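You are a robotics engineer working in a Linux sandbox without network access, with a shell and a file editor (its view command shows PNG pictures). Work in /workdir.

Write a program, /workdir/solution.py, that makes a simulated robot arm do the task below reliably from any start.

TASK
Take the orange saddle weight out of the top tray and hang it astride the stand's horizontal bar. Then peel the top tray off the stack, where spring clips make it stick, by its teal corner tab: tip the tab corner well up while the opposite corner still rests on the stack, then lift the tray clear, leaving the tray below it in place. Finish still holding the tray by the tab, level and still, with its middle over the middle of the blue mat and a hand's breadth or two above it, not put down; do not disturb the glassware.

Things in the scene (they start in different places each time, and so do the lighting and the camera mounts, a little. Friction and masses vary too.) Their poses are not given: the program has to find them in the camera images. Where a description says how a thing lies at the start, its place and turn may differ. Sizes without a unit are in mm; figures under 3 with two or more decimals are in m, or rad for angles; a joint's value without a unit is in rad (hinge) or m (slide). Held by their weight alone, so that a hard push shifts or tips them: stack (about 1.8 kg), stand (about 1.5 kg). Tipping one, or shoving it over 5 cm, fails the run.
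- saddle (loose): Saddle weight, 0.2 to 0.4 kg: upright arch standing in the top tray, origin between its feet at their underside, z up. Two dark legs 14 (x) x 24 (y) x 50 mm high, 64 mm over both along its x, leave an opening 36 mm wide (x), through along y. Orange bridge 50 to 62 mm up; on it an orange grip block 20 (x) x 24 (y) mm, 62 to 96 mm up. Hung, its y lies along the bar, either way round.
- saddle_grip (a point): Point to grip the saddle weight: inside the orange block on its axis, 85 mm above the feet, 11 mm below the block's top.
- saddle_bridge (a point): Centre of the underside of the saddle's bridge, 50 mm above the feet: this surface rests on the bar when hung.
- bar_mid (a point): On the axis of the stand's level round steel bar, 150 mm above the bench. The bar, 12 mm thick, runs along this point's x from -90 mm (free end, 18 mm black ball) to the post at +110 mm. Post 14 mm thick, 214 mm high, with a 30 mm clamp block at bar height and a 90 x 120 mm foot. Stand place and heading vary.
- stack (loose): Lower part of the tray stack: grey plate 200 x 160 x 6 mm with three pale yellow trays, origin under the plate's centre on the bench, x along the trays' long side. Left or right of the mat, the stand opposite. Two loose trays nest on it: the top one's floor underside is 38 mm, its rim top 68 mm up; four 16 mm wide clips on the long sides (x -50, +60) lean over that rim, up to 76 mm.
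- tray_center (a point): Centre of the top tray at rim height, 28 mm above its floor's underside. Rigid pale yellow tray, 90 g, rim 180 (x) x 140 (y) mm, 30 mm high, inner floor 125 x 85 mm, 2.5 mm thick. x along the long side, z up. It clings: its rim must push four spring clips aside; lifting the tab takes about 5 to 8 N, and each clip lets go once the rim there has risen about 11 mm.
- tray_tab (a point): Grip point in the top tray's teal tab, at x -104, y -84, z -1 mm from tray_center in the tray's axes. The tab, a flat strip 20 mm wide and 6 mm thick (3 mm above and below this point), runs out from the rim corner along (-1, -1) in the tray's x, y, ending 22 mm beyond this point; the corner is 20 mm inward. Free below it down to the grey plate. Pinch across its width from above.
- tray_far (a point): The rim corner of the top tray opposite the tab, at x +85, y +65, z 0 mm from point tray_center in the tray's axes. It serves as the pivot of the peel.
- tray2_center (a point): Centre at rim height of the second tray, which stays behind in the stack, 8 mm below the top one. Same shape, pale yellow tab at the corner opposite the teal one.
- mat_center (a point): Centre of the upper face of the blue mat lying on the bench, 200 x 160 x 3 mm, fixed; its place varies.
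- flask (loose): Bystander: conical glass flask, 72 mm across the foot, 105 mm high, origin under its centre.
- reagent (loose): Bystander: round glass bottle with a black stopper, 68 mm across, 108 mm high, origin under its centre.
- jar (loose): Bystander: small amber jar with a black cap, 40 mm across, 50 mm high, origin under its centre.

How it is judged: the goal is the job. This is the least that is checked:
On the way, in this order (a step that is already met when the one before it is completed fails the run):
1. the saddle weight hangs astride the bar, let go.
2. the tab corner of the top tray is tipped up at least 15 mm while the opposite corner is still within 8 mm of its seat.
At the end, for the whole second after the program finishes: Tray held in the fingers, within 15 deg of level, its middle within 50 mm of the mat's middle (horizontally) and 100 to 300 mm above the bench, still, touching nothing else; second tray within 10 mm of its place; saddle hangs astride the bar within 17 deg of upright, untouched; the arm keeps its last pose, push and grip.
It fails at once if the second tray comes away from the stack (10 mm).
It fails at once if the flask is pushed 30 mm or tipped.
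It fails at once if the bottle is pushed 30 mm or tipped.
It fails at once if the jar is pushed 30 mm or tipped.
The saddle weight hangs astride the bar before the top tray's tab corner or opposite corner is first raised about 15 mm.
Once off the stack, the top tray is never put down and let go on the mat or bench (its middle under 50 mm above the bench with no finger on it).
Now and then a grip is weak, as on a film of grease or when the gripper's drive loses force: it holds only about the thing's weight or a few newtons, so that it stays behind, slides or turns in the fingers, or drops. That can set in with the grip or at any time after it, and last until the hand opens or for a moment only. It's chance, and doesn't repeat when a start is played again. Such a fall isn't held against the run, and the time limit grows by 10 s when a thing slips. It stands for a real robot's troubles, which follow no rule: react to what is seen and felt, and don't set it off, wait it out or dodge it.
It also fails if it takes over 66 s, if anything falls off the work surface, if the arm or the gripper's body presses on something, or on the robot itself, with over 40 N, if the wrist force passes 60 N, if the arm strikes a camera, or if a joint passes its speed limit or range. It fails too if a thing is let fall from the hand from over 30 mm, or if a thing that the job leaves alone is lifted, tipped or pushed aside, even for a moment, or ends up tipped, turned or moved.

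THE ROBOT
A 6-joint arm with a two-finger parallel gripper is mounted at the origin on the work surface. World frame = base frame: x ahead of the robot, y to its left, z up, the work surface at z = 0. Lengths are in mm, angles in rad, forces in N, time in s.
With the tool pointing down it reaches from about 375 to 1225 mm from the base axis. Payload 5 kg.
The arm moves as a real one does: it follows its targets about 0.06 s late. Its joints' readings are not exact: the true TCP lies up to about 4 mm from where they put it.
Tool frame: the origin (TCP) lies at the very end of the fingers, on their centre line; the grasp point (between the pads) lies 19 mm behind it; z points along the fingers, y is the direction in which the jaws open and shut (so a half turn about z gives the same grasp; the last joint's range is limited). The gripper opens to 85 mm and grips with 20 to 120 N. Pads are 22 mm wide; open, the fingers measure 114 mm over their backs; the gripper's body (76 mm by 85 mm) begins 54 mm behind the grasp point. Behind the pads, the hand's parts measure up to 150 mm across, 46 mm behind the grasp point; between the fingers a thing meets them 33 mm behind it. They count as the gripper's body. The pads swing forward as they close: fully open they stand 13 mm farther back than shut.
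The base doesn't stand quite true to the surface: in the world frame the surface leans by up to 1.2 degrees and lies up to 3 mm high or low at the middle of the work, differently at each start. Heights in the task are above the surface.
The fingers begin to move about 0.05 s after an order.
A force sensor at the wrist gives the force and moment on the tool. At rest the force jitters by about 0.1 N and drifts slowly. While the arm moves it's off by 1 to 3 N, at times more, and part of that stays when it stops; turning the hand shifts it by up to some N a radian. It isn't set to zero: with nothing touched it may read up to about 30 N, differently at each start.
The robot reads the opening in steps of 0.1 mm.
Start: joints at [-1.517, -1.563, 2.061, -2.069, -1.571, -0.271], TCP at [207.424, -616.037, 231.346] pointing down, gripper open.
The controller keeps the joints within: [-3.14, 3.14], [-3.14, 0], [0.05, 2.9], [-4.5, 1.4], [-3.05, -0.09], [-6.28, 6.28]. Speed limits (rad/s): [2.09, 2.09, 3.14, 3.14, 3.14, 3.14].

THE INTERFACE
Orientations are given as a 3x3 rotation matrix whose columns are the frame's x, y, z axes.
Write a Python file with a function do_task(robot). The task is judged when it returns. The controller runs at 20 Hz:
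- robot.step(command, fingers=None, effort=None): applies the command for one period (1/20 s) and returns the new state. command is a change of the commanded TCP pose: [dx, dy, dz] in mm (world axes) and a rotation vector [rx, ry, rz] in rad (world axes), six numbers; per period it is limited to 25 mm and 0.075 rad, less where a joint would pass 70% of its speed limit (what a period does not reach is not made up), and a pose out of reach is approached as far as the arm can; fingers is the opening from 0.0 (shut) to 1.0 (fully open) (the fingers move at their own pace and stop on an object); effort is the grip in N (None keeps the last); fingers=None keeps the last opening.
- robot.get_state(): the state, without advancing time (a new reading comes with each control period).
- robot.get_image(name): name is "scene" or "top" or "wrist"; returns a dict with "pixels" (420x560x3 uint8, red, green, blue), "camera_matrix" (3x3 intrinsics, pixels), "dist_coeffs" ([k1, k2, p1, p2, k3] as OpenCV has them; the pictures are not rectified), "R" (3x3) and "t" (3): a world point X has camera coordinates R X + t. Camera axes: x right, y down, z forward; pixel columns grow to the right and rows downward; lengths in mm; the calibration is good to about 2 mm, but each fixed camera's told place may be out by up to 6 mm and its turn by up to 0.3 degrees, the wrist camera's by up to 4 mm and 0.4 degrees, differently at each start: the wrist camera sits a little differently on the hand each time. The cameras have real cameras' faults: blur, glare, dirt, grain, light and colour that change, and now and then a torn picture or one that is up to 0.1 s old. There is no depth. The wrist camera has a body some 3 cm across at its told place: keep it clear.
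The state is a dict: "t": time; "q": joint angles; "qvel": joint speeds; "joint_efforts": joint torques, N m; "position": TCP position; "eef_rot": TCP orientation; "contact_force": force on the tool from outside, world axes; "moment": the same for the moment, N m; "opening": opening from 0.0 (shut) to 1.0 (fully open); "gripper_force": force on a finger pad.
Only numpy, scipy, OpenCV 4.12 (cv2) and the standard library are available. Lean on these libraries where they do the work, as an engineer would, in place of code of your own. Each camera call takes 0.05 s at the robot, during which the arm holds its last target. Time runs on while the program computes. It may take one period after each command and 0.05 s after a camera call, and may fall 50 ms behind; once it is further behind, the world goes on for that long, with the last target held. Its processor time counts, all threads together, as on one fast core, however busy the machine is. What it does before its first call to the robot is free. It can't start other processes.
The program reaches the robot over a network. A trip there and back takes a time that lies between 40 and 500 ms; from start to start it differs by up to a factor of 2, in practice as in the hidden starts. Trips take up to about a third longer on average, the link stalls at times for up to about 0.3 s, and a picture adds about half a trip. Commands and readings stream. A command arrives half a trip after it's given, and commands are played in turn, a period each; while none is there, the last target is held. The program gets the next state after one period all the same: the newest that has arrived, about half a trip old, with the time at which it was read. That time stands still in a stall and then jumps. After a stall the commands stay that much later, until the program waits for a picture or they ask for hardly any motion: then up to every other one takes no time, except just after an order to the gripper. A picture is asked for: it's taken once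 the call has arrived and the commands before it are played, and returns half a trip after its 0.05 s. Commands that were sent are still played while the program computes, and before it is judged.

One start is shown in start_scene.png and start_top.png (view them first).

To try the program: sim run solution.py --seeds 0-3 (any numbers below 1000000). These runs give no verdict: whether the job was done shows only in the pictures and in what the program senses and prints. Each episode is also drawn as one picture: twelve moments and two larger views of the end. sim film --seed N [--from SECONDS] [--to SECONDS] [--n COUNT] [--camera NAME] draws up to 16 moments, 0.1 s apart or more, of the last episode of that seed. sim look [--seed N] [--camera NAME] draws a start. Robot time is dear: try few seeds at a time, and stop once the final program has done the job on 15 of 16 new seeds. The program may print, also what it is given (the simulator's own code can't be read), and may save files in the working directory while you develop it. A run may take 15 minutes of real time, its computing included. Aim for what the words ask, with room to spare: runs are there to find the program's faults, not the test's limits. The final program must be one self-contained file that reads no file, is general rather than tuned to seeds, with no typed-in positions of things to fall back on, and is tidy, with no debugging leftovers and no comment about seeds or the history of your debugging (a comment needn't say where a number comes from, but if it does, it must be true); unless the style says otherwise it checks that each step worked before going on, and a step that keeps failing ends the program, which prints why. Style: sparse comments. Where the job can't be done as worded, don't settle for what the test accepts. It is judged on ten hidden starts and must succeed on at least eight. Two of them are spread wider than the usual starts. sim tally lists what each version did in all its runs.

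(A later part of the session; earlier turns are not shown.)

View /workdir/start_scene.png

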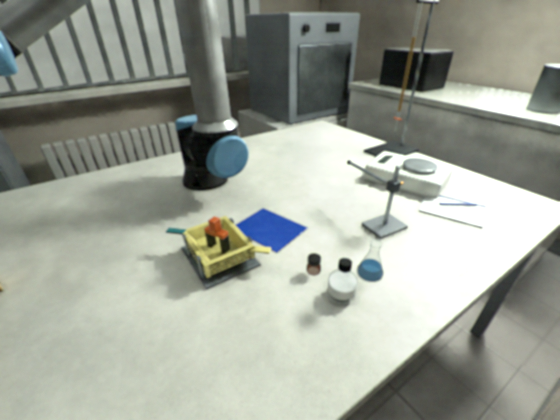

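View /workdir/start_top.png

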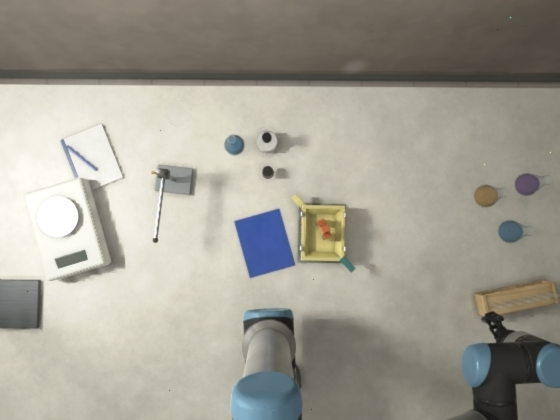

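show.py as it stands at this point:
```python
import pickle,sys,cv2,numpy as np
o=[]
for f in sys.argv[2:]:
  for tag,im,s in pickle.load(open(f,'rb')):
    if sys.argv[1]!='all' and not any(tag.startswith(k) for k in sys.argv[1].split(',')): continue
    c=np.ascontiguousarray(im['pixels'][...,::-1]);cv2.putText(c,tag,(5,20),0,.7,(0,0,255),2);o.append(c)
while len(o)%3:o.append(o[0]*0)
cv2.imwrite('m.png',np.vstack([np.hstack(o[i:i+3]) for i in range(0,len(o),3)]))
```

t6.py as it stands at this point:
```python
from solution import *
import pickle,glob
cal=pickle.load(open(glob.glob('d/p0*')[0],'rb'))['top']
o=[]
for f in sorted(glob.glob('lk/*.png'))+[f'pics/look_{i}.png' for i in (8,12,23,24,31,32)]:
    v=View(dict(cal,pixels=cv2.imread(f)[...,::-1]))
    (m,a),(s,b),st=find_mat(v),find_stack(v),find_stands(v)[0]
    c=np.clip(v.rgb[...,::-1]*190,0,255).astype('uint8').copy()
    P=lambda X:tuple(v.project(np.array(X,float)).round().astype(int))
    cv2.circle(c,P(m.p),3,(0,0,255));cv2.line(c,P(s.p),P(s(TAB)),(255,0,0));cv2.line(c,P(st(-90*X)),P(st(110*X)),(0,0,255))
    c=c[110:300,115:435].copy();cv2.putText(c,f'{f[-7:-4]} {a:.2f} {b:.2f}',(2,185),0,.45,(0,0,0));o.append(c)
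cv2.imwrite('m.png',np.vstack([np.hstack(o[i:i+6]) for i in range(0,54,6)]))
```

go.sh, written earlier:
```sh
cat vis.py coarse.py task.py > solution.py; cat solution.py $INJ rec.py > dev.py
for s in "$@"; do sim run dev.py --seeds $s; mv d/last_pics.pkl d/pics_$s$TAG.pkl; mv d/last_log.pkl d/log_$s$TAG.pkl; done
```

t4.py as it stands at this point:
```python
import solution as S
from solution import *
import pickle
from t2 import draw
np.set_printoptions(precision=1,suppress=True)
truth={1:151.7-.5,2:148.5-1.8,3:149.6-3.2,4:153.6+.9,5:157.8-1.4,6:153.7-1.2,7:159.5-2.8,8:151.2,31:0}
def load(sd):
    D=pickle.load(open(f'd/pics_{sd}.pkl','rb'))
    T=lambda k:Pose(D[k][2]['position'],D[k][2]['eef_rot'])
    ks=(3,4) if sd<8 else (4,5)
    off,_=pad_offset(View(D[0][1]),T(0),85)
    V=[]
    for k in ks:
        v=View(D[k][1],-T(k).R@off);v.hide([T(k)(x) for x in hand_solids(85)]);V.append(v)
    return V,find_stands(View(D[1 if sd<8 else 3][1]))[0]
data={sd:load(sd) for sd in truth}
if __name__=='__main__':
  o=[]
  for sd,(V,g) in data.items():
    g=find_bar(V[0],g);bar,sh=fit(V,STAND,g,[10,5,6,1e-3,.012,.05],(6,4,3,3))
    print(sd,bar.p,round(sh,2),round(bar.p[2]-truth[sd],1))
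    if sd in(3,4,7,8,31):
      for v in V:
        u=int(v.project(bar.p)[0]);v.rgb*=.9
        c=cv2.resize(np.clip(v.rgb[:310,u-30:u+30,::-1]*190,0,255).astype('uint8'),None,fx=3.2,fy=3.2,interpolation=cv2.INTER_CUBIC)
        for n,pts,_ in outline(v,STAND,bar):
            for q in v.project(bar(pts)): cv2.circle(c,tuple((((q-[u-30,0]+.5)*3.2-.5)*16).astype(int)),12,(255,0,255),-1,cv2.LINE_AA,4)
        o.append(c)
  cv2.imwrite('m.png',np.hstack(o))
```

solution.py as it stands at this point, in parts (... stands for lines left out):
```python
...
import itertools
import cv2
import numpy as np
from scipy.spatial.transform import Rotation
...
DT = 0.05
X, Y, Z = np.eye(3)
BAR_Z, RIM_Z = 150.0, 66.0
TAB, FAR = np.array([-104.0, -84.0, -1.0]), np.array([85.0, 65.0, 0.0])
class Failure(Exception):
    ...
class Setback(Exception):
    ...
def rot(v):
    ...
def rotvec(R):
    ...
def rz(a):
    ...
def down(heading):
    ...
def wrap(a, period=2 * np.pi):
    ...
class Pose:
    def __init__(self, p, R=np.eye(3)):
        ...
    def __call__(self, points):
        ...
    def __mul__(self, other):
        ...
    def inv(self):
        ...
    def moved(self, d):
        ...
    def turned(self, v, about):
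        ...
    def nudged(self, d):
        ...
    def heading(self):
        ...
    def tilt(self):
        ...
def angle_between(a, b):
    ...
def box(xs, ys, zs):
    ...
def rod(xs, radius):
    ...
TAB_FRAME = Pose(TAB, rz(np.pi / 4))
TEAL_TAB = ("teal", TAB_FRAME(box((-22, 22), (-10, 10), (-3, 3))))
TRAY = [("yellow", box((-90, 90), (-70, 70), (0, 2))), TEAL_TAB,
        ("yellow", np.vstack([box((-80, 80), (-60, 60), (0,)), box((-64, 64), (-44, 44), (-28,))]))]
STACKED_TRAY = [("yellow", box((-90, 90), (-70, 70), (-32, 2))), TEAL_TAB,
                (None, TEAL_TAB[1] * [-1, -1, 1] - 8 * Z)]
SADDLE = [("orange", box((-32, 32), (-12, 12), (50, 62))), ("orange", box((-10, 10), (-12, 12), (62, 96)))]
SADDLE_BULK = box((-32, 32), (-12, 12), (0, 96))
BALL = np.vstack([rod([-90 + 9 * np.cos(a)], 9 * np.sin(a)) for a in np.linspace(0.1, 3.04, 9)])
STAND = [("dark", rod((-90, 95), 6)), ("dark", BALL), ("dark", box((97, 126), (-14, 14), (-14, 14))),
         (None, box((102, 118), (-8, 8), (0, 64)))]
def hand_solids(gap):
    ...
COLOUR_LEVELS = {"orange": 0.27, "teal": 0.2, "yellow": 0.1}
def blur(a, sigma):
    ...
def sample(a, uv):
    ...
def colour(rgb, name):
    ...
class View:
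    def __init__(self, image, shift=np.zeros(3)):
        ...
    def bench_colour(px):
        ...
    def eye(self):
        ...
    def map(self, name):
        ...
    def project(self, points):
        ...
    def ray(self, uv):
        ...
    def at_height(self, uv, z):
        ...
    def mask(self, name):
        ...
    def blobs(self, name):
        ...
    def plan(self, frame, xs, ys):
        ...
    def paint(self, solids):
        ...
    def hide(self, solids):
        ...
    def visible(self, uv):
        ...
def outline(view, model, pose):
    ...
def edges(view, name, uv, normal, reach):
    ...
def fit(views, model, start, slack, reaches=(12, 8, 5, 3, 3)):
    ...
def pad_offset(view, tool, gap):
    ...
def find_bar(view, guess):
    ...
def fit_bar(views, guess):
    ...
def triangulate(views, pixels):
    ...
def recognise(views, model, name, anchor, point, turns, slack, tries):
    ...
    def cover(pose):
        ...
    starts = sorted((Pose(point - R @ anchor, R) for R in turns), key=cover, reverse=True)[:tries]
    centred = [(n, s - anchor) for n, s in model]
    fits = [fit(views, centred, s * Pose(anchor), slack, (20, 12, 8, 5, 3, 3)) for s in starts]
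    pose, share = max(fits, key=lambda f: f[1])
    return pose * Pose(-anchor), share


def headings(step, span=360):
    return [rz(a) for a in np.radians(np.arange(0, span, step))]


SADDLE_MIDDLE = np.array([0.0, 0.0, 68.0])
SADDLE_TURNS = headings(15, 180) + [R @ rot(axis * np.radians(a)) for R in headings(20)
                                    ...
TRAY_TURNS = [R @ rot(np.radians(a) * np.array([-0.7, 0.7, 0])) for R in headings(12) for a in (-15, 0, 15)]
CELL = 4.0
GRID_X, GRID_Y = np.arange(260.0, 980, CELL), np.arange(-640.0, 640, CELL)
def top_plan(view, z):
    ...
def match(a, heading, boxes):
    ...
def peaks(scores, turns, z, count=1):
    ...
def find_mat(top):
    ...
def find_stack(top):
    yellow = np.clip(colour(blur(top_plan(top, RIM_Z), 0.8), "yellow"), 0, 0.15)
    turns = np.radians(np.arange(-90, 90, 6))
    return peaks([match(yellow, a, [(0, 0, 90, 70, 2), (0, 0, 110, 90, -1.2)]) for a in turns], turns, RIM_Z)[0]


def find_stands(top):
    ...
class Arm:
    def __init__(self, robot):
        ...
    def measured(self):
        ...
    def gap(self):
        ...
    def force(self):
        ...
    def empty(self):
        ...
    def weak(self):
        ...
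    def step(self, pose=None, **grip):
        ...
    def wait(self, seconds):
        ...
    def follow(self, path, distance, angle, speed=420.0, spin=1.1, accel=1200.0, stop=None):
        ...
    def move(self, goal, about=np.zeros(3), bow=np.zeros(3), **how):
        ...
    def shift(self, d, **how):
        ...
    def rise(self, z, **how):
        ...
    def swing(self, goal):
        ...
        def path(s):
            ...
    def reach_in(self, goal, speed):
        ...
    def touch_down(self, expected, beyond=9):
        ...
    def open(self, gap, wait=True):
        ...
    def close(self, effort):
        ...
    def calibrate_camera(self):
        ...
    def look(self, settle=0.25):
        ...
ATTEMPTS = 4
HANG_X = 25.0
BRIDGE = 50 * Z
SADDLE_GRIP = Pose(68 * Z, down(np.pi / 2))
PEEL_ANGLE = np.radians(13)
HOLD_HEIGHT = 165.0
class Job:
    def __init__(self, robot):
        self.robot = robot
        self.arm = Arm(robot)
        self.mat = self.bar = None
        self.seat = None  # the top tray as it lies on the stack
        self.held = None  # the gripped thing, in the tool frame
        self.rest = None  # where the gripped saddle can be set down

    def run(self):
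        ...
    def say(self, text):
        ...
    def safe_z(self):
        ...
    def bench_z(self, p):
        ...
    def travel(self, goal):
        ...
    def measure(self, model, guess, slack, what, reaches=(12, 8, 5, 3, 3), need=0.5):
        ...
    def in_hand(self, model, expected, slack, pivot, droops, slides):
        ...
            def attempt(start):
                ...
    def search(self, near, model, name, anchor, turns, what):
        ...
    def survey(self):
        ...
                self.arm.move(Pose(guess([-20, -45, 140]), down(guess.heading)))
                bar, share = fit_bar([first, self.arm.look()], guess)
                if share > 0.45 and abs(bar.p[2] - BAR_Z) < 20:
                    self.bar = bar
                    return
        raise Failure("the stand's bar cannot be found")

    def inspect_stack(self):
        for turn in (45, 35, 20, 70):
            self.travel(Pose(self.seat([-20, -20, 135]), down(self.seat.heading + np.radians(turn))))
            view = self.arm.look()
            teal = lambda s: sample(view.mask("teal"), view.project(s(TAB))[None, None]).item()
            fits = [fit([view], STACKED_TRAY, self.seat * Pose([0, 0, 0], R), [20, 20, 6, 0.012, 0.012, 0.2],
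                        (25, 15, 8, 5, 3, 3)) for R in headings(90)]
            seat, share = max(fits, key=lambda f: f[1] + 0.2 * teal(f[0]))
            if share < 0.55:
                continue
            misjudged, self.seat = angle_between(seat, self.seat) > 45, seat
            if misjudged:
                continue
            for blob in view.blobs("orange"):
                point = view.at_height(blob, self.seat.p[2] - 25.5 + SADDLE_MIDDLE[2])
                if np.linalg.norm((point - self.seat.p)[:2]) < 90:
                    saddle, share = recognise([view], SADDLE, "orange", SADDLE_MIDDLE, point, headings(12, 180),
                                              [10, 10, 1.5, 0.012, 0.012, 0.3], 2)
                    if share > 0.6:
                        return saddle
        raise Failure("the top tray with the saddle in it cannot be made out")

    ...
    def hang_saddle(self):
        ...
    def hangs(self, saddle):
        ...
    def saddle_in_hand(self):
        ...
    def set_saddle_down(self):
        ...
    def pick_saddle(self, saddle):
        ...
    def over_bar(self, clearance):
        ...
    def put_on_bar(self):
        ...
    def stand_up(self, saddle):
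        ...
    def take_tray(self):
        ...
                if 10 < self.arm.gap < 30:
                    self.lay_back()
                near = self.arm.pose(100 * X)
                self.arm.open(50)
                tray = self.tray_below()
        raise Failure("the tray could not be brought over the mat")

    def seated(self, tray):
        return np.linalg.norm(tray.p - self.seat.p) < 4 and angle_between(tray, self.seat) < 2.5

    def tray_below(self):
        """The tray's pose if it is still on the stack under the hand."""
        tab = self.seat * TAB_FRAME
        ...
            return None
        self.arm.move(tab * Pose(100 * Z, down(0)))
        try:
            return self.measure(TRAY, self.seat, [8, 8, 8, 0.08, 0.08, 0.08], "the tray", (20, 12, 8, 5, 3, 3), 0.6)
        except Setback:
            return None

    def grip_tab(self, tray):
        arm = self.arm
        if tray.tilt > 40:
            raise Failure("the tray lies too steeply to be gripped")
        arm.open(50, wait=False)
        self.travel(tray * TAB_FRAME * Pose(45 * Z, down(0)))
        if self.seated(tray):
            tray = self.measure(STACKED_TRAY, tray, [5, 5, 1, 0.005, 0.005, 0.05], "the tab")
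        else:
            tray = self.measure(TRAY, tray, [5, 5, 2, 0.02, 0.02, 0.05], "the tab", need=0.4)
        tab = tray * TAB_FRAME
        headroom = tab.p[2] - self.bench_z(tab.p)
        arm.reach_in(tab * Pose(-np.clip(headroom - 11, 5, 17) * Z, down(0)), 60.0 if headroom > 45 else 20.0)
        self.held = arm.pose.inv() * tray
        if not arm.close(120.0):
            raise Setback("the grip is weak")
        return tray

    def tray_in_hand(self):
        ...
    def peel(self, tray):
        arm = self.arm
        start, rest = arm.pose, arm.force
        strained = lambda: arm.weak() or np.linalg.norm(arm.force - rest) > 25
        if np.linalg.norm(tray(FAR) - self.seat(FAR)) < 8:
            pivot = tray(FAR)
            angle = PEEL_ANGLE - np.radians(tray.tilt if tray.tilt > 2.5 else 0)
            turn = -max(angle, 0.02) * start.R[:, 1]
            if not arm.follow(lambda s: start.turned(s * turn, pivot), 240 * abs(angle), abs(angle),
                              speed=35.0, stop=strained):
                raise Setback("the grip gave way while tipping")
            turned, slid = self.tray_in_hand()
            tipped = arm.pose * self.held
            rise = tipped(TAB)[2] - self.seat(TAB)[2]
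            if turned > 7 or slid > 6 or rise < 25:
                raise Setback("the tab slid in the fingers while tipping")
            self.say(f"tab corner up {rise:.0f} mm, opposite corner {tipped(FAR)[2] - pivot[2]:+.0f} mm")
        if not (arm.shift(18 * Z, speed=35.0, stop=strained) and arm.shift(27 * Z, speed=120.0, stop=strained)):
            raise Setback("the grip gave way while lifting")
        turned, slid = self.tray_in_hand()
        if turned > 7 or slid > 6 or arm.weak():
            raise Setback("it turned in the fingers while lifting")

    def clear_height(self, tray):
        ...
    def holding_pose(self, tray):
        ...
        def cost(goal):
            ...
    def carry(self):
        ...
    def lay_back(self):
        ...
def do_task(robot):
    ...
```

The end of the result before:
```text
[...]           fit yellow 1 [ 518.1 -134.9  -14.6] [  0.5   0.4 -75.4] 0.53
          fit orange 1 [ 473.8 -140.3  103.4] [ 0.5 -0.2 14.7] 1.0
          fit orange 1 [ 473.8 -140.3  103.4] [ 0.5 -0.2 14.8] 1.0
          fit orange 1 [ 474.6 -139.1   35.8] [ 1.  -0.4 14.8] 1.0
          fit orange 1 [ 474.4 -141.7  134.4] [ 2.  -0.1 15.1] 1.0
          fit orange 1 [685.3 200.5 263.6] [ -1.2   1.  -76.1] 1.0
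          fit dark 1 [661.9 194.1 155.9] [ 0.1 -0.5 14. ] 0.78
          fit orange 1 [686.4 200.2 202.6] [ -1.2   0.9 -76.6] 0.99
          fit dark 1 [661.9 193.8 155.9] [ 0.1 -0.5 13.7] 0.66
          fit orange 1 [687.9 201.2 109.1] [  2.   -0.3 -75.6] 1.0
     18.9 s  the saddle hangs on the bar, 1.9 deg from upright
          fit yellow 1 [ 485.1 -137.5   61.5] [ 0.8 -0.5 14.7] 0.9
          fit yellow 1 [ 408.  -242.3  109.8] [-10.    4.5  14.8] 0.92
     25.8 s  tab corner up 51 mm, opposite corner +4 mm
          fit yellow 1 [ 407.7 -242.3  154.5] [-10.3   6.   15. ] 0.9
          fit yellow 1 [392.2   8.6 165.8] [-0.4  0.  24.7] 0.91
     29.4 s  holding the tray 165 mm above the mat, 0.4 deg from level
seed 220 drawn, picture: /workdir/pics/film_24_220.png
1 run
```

```bash
cd /workdir; sed -i 's/            if share < 0.55:/            if share < 0.55 or abs(seat.p[2] - RIM_Z) > 20:/' task.py; cat vis.py coarse.py task.py > solution.py; sim run solution.py --seeds 1000-1007
```

```text
seed 1000: ran (33.02 s, 0.62 s of it while the program computed)
  peaks (forces smoothed over 0.04 s; joint_speed as a share of its limit): {'wrist_N': 5.63, 'joint_speed': 0.66}
  printed:
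     20.6 s  the saddle hangs on the bar, 2.0 deg from upright
     27.7 s  tab corner up 53 mm, opposite corner -1 mm
     31.7 s  holding the tray 163 mm above the mat, 0.3 deg from level
seed 1001: ran (29.54 s, 0.57 s of it while the program computed)
  peaks (forces smoothed over 0.04 s; joint_speed as a share of its limit): {'wrist_N': 7.25, 'joint_speed': 0.32}
  printed:
     18.2 s  the saddle hangs on the bar, 1.0 deg from upright
     24.7 s  tab corner up 52 mm, opposite corner +2 mm
     28.2 s  holding the tray 166 mm above the mat, 0.6 deg from level
seed 1002: ran (31.72 s, 0.64 s of it while the program computed)
  peaks (forces smoothed over 0.04 s; joint_speed as a share of its limit): {'wrist_N': 5.56, 'joint_speed': 0.58}
  printed:
     19.4 s  the saddle hangs on the bar, 0.7 deg from upright
     26.5 s  tab corner up 51 mm, opposite corner -2 mm
     30.4 s  holding the tray 166 mm above the mat, 0.3 deg from level
seed 1003: ran (11.96 s, 0.6 s of it while the program computed)
  peaks (forces smoothed over 0.04 s; joint_speed as a share of its limit): {'wrist_N': 2.38, 'joint_speed': 0.34}
  printed:
    Stopped: the top tray with the saddle in it cannot be made out.
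seed 1004: ran (32.58 s, 0.6 s of it while the program computed)
  peaks (forces smoothed over 0.04 s; joint_speed as a share of its limit): {'wrist_N': 6.06, 'joint_speed': 0.33}
  printed:
     10.1 s  saddle: the grip is weak
     20.9 s  the saddle hangs on the bar, 1.8 deg from upright
     27.5 s  tab corner up 52 mm, opposite corner +2 mm
     31.3 s  holding the tray 167 mm above the mat, 1.4 deg from level
seed 1005: ran (33.57 s, 0.57 s of it while the program computed)
  peaks (forces smoothed over 0.04 s; joint_speed as a share of its limit): {'wrist_N': 5.48, 'joint_speed': 0.38}
  printed:
     18.0 s  the saddle hangs on the bar, 1.8 deg from upright
     22.3 s  tray: the grip gave way while tipping
     28.6 s  tab corner up 51 mm, opposite corner -0 mm
     32.2 s  holding the tray 165 mm above the mat, 0.5 deg from level
seed 1006: ran (33.11 s, 0.66 s of it while the program computed)
  peaks (forces smoothed over 0.04 s; joint_speed as a share of its limit): {'wrist_N': 8.11, 'joint_speed': 0.56}
  printed:
     20.4 s  the saddle hangs on the bar, 1.7 deg from upright
     27.6 s  tab corner up 51 mm, opposite corner +1 mm
     31.8 s  holding the tray 165 mm above the mat, 0.3 deg from level
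seed 1007: ran (33.64 s, 0.59 s of it while the program computed)
  peaks (forces smoothed over 0.04 s; joint_speed as a share of its limit): {'wrist_N': 6.56, 'joint_speed': 0.55}
  printed:
     20.1 s  the saddle hangs on the bar, 1.6 deg from upright
     24.9 s  tray: the grip gave way while tipping
     32.3 s  holding the tray 161 mm above the mat, 1.1 deg from level
seed 1000 drawn, picture: /workdir/pics/film_32_1000.png
seed 1001 drawn, picture: /workdir/pics/film_32_1001.png
seed 1002 drawn, picture: /workdir/pics/film_32_1002.png
seed 1003 drawn, picture: /workdir/pics/film_32_1003.png
seed 1004 drawn, picture: /workdir/pics/film_32_1004.png
seed 1005 drawn, picture: /workdir/pics/film_32_1005.png
seed 1006 drawn, picture: /workdir/pics/film_32_1006.png
seed 1007 drawn, picture: /workdir/pics/film_32_1007.png
8 run
```

```bash
cd /workdir; sim film --seed 1007 --from 23 --to 30.5 --n 16; sim film --seed 1007 --from 23 --to 30.5 --n 16 --camera wrist; bash go.sh 1003; python3 show.py all d/pics_1003.pkl
```

View /workdir/m.png

View /workdir/pics/part_9_1007.png

View /workdir/pics/part_8_1007.png

```text
picture: /workdir/pics/part_8_1007.png
picture: /workdir/pics/part_9_1007.png
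seed 1003: ran (12.05 s, 0.68 s of it while the program computed)
  peaks (forces smoothed over 0.04 s; joint_speed as a share of its limit): {'wrist_N': 2.11, 'joint_speed': 0.34}
  printed:
          fit dark 1 [ 206.2 -614.1  229.9] [ 146.2 -105.     0. ] 1.0
          fit dark 1 [ 206.2 -614.1  229.9] [ 146.2 -105.     0. ] 1.0
          fit dark 1 [ 206.2 -614.1  229.9] [ 146.2 -105.     0. ] 1.0
          fit dark 2 [ 589.  -313.7  149.6] [-0.   0.   3.4] 0.74
          fit dark 2 [ 590.6 -313.6  150.4] [0.  0.  3.6] 0.77
          fit dark 2 [ 592.3 -313.4  151. ] [-0.   0.1  3.6] 0.82
          fit dark 2 [ 592.3 -313.4  151.1] [-0.   0.1  3.6] 0.81
          fit dark 2 [ 592.2 -313.4  151.2] [-0.   0.1  3.6] 0.81
          fit dark 2 [ 592.3 -313.4  151.3] [-0.   0.1  3.6] 0.81
          fit dark 2 [ 592.2 -313.4  151.4] [-0.   0.   3.6] 0.81
          fit yellow 1 [514.2 183.8  69.6] [0.  0.1 7.2] 0.2
          fit yellow 1 [537.  166.8  59.6] [-0.1  0.  96. ] 0.13
          fit yellow 1 [514.  179.7  69.5] [  -0.    -0.  -173.7] 0.19
          fit yellow 1 [488.7 158.3  67.4] [ 0.00e+00  1.00e-01 -1.03e+02] 0.12
          fit yellow 1 [516.7 181.5  70.7] [-0.1  0.   9.9] 0.16
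          fit yellow 1 [535.7 161.   66.8] [-0.   0.  94.8] 0.1
          fit yellow 1 [514.3 178.4  70. ] [-1.000e-01  0.000e+00 -1.738e+02] 0.2
          fit yellow 1 [493.  159.3  73.3] [   0.     0.2 -102.1] 0.12
          fit yellow 1 [514.3 181.5  70.5] [0.1 0.1 6.1] 0.21
          fit yellow 1 [519.3 153.5  64.3] [ 0.1  0.  81. ] 0.06
          fit yellow 1 [514.6 180.9  70.3] [-1.000e-01  1.000e-01 -1.736e+02] 0.19
          fit yellow 1 [489.  156.9  67.3] [-0.000e+00  1.000e-01 -1.028e+02] 0.13
          fit yellow 1 [515.6 176.6  69.4] [-0.1  0.   8. ] 0.19
          fit yellow 1 [503.1 171.4  67.5] [-0.   0.  67.8] 0.07
          fit yellow 1 [515.6 176.5  69.4] [  -0.    -0.2 -171.9] 0.19
          fit yellow 1 [484.6 152.7  64.2] [ 0.000e+00  1.000e-01 -1.057e+02] 0.13
    Stopped: the top tray with the saddle in it cannot be made out.
seed 1003 drawn, picture: /workdir/pics/film_33_1003.png
1 run
```

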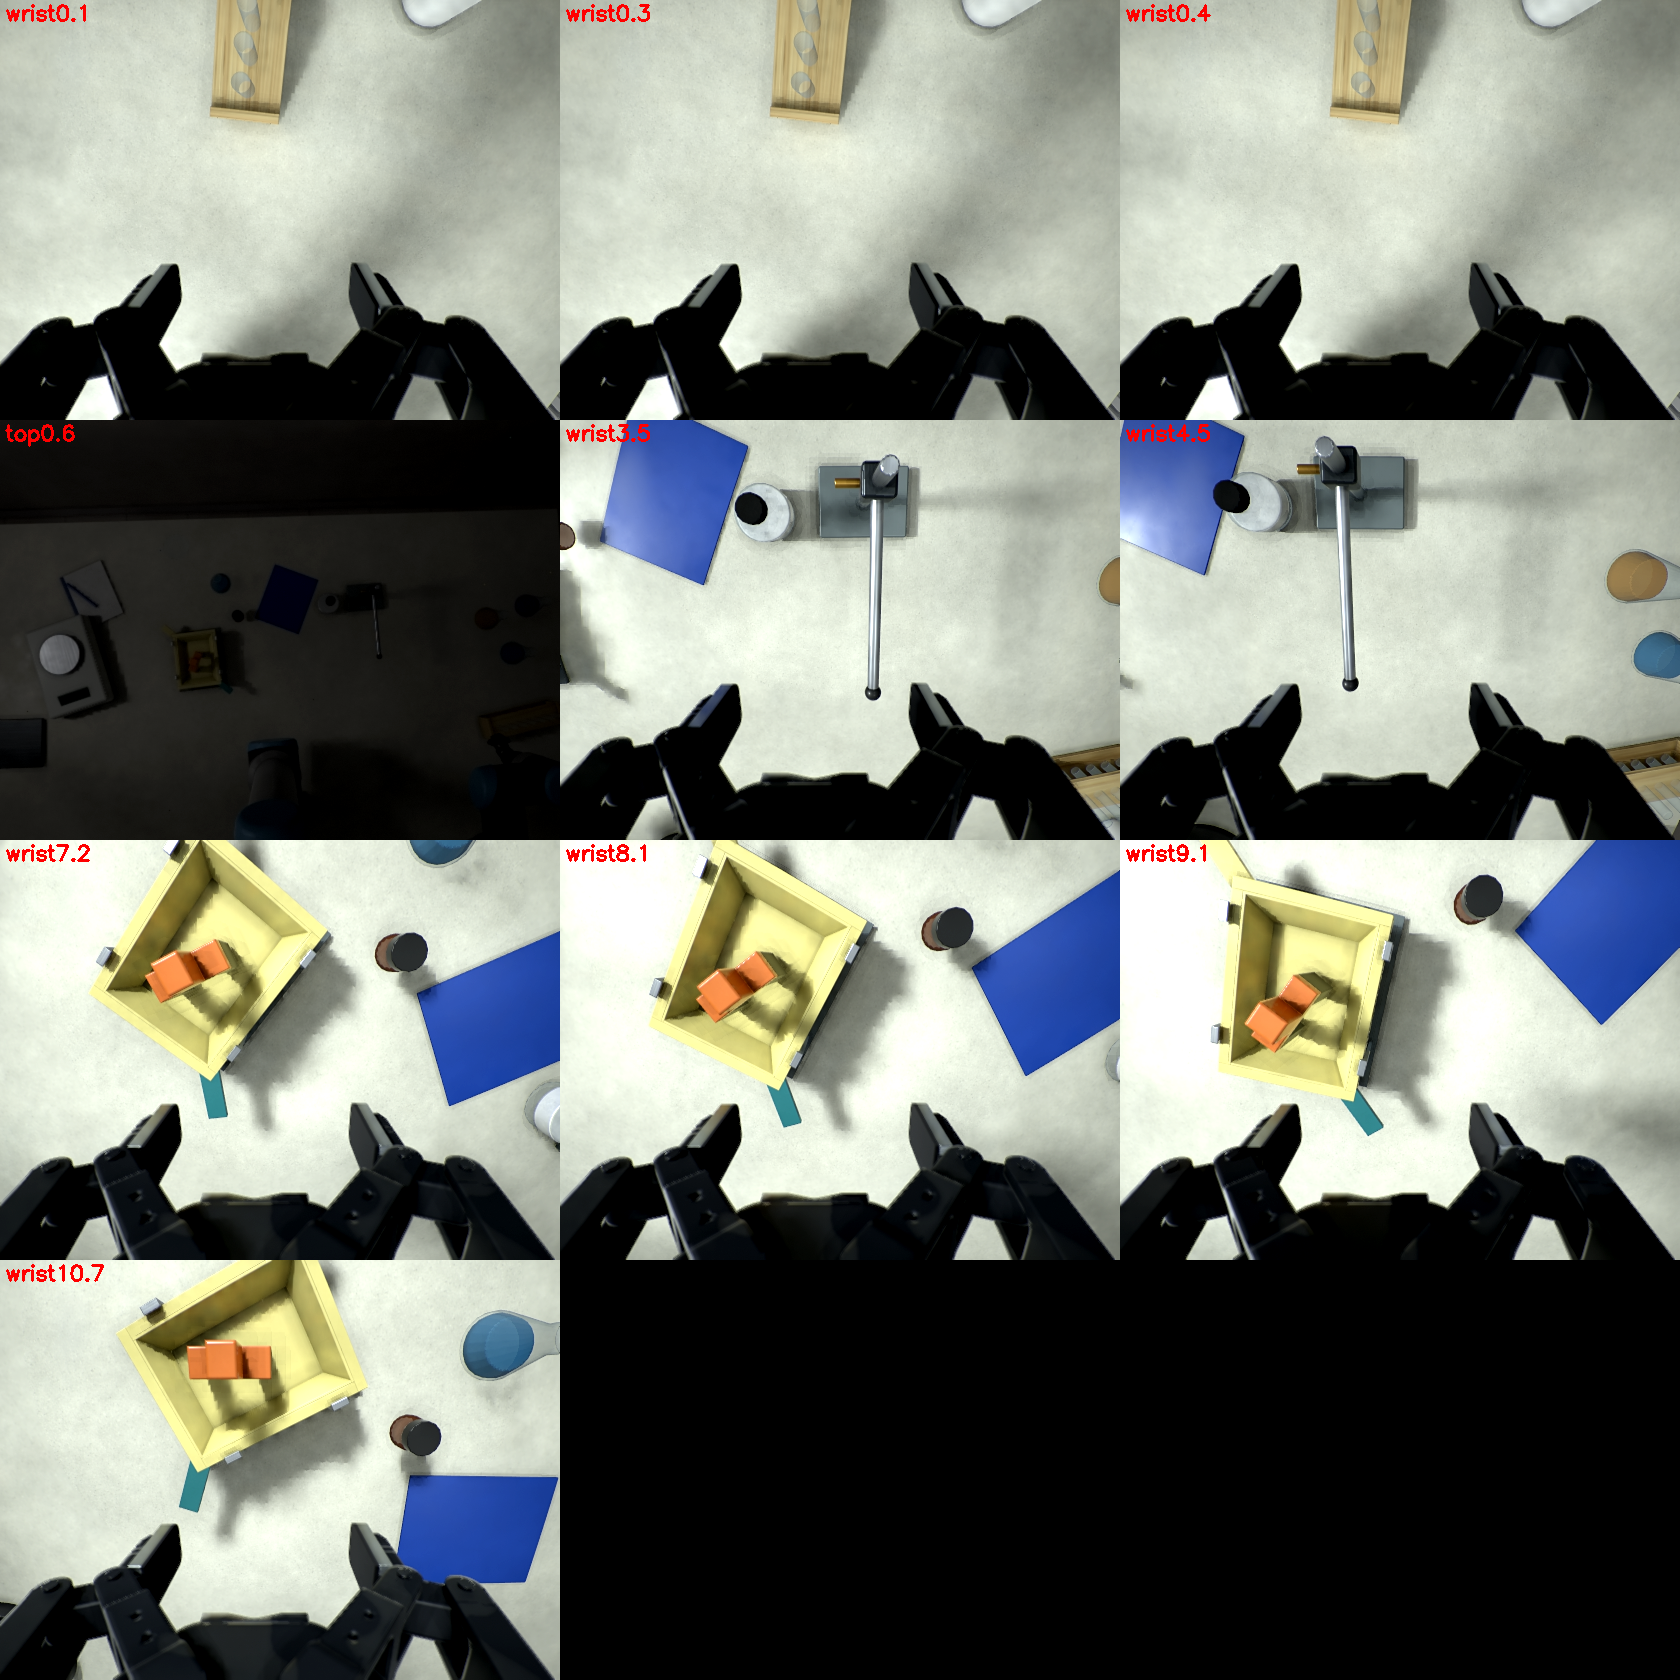

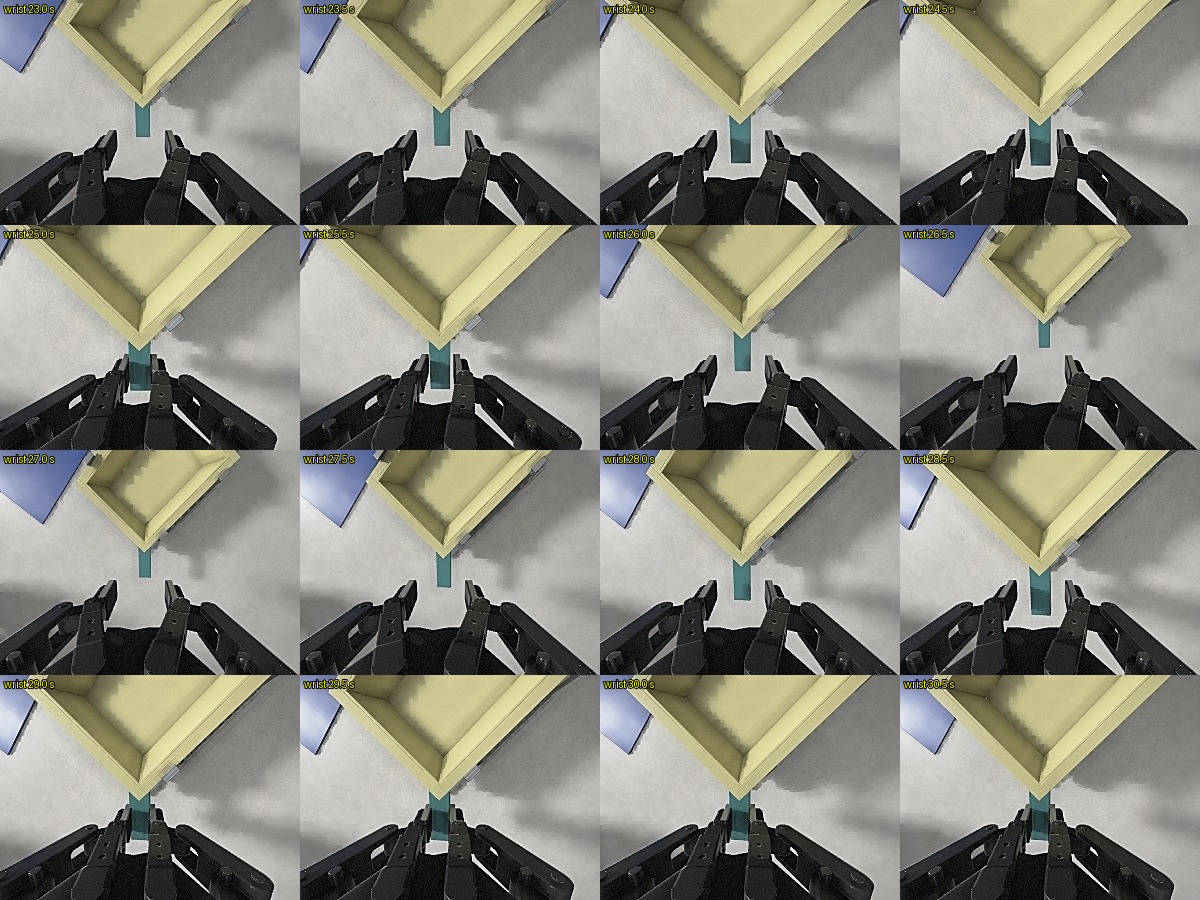

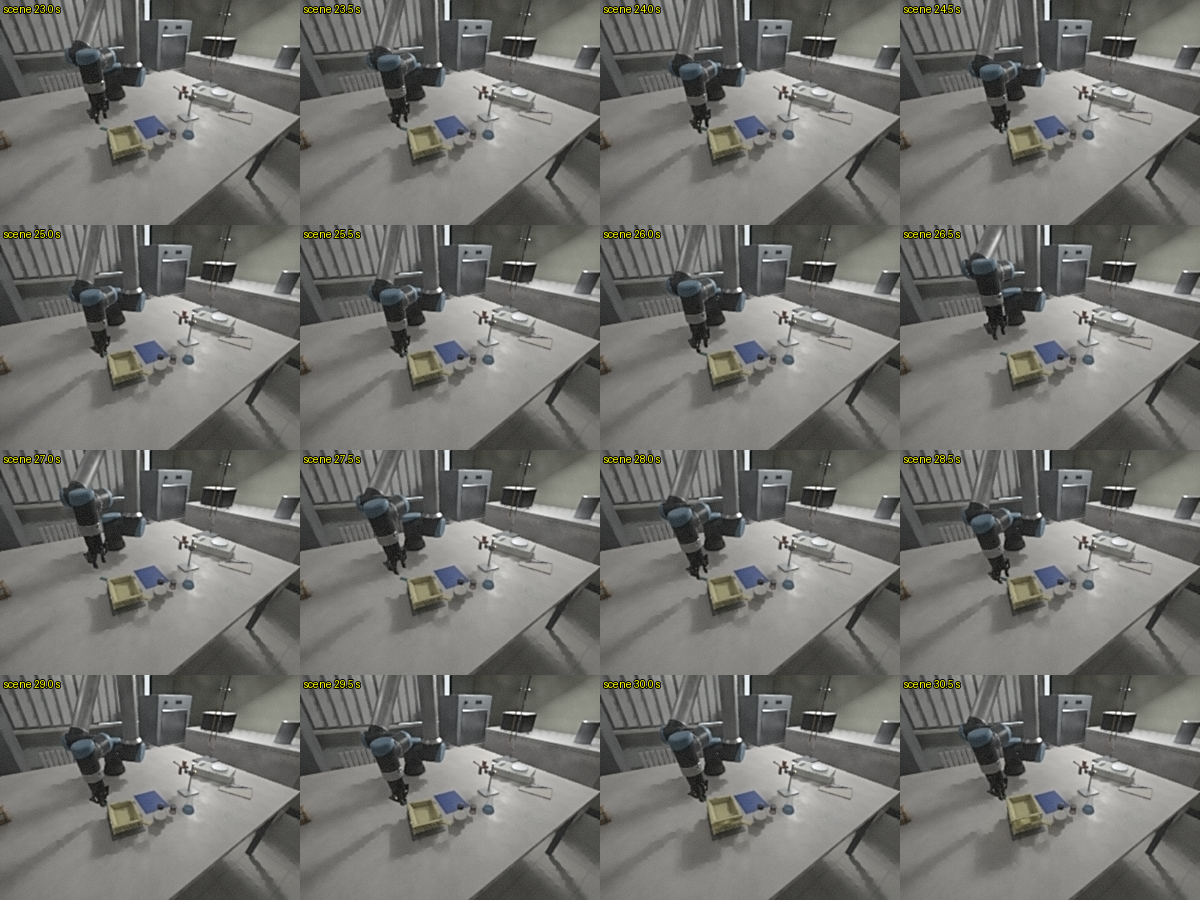

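```bash
cd /workdir; python3 - <<'E'
s=open('task.py').read()
def rep(a,b):
    global s
    assert s.count(a)==1,(a,s.count(a))
    s=s.replace(a,b)
def block(a,b,new):
    global s
    i=s.index(a);j=s.index(b,i+1);s=s[:i]+new+s[j:]
block("    def inspect_stack",'            for blob in view.blobs("orange"):','''    def view_stack(self, turn=45):
        self.travel(Pose(self.seat([-20, -20, 135]), down(self.seat.heading + np.radians(turn))))
        return self.arm.look()

    def inspect_stack(self):
        for turn in (45, 15, 90, 45, 180):
            view = self.view_stack(turn)
            seat, share = fit_stack(view, self.seat)
            if share < 0.6:
                for blob in view.blobs("yellow")[:1]:
                    self.seat = Pose(view.at_height(blob, RIM_Z), self.seat.R)
                continue
            self.seat = seat
''')
block("    def seated","    def grip_tab",'''    def on_stack(self, tray):
        return np.linalg.norm(tray(FAR) - self.seat(FAR)) < 25

    def tray_below(self):
        """The tray's pose if it is still on the stack under the hand."""
        arm = self.arm
        if np.linalg.norm((arm.pose.p - self.seat(TAB))[:2]) > 60:
            return None
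        arm.rise(self.seat.p[2] + 90)
        view = self.view_stack()
        seated, share = fit([view], STACKED_TRAY, self.seat, [3, 3, 0.5, 0.003, 0.003, 0.02], (5, 3, 3))
        loose, loose_share = fit([view], TRAY, self.seat, [8, 8, 8, 0.08, 0.08, 0.08], (20, 12, 8, 5, 3, 3))
        if share > max(0.7, loose_share - 0.08) and shows_tab(view, seated):
            return seated
        return loose if loose_share > 0.6 and shows_tab(view, loose) else None

''')
rep('''        if self.seated(tray):
            tray = self.measure(STACKED_TRAY, tray, [5, 5, 1, 0.005, 0.005, 0.05], "the tab")
        else:
            tray = self.measure(TRAY, tray, [5, 5, 2, 0.02, 0.02, 0.05], "the tab", need=0.4)
''','''        model = STACKED_TRAY if self.on_stack(tray) else TRAY
        tray = self.measure(model, tray, [5, 5, 1, 0.005, 0.005, 0.05], "the tab", need=0.4)
''')
rep("if np.linalg.norm(tray(FAR) - self.seat(FAR)) < 8:","if self.on_stack(tray) or not self.tipped:")
rep('''            angle = PEEL_ANGLE - np.radians(tray.tilt if tray.tilt > 2.5 else 0)
            turn = -max(angle, 0.02) * start.R[:, 1]
            if not arm.follow(lambda s: start.turned(s * turn, pivot), 240 * abs(angle), abs(angle),
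                              speed=35.0, stop=strained):''','''            angle = np.clip(PEEL_ANGLE - (tray(TAB)[2] - self.seat(TAB)[2]) / 240, 0.02, PEEL_ANGLE)
            turn = -angle * start.R[:, 1]
            if not arm.follow(lambda s: start.turned(s * turn, pivot), 240 * angle, angle, speed=35.0, stop=strained):''')
rep('''            self.say(f"tab corner up''','''            self.tipped = True
            self.say(f"tab corner up''')
rep("can be set down\n","can be set down\n        self.tipped = False\n")
open('task.py','w').write(s)
s=open('vis.py').read()
rep('''def headings(step''','''def shows_tab(view, tray):
    return sample(view.mask("teal"), view.project(tray(TAB))[None, None]).item() > 0


def fit_stack(view, guess):
    slack = [20, 20, 6, 0.012, 0.012, 0.2]
    fits = [fit([view], STACKED_TRAY, guess, slack, (25, 15, 8, 5, 3, 3))]
    for blob in view.blobs("teal")[:2]:
        rough, _ = recognise([view], STACKED_TRAY, "teal", TAB, view.at_height(blob, RIM_Z), headings(6), slack, 2)
        fits.append(fit([view], STACKED_TRAY, Pose([*rough.p[:2], RIM_Z], rz(rough.heading)), slack))
    fits = [f for f in fits if shows_tab(view, f[0]) and abs(f[0].p[2] - RIM_Z) < 20]
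    return max(fits, key=lambda f: f[1], default=(guess, 0.0))


def headings(step''')
open('vis.py','w').write(s)
s=open('coarse.py').read()
rep('''    yellow = np.clip(colour(blur(top_plan(top, RIM_Z), 0.8), "yellow"), 0, 0.15)
''','''    plan = blur(top_plan(top, RIM_Z), 0.8)
    yellow = np.clip(colour(plan, "yellow") * np.minimum(plan.max(-1), 1), 0, 0.2)
''')
open('coarse.py','w').write(s)
E
cat vis.py coarse.py task.py > solution.py; cat > t7.py <<'E'
from solution import *
import pickle,glob,time
np.set_printoptions(precision=1,suppress=True)
for sd in (1003,210,215,239,220,8):
    D=pickle.load(open(f'd/pics_{sd}.pkl','rb'))
    top=View(D[3][1]);g,sc=find_stack(top);print(sd,g.p,round(np.degrees(g.heading)),round(sc,3),find_mat(top)[0].p)
    for k in ((6,7,8,9) if sd==1003 else (6,)):
        v=View(D[k][1]);T=Pose(D[k][2]['position'],D[k][2]['eef_rot']);v.hide([T(x) for x in hand_solids(85)])
        t=time.time();p,s=fit_stack(v,g*Pose([50,30,0],rz(1.5)));print('   ',p.p,round(np.degrees(p.heading),1),round(s,2),round(time.time()-t,2))
    if sd==1003: cv2.imwrite('m1.png',cv2.resize(np.clip(top.rgb[100:310,100:450,::-1]*190,0,255).astype('uint8'),None,fx=2,fy=2))
E
python3 t7.py; python3 t6.py
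```

View /workdir/m.png

View /workdir/m1.png

```text
1003 [516. 256.  66.] 6 0.169 [712. -44.   3.]
    [504.6 253.2  69.3] 6.1 0.95 0.07
    [504.4 253.4  69.7] 6.2 0.9 0.06
    [504.3 254.5  69.7] 6.3 0.95 0.07
    [505.4 252.8  68.7] 6.2 0.97 0.06
210 [ 584. -180.   66.] 6 0.183 [484.  24.   3.]
    [ 585.1 -171.5   67.7] 4.8 0.94 0.06
215 [600. 116.  66.] 12 0.206 [504. -96.   3.]
    [598.7 114.9  65.5] 12.9 0.94 0.07
239 [560. 208.  66.] -6 0.169 [ 460. -112.    3.]
    [546.1 215.2  67.3] -2.5 0.94 0.1
220 [ 488. -136.   66.] 12 0.175 [452. 128.   3.]
    [ 483.9 -135.2   59.5] 14.7 0.9 0.06
8 [548. 228.  66.] 12 0.181 [564.   4.   3.]
    [543.5 230.3  67. ] 10.3 0.95 0.06
```

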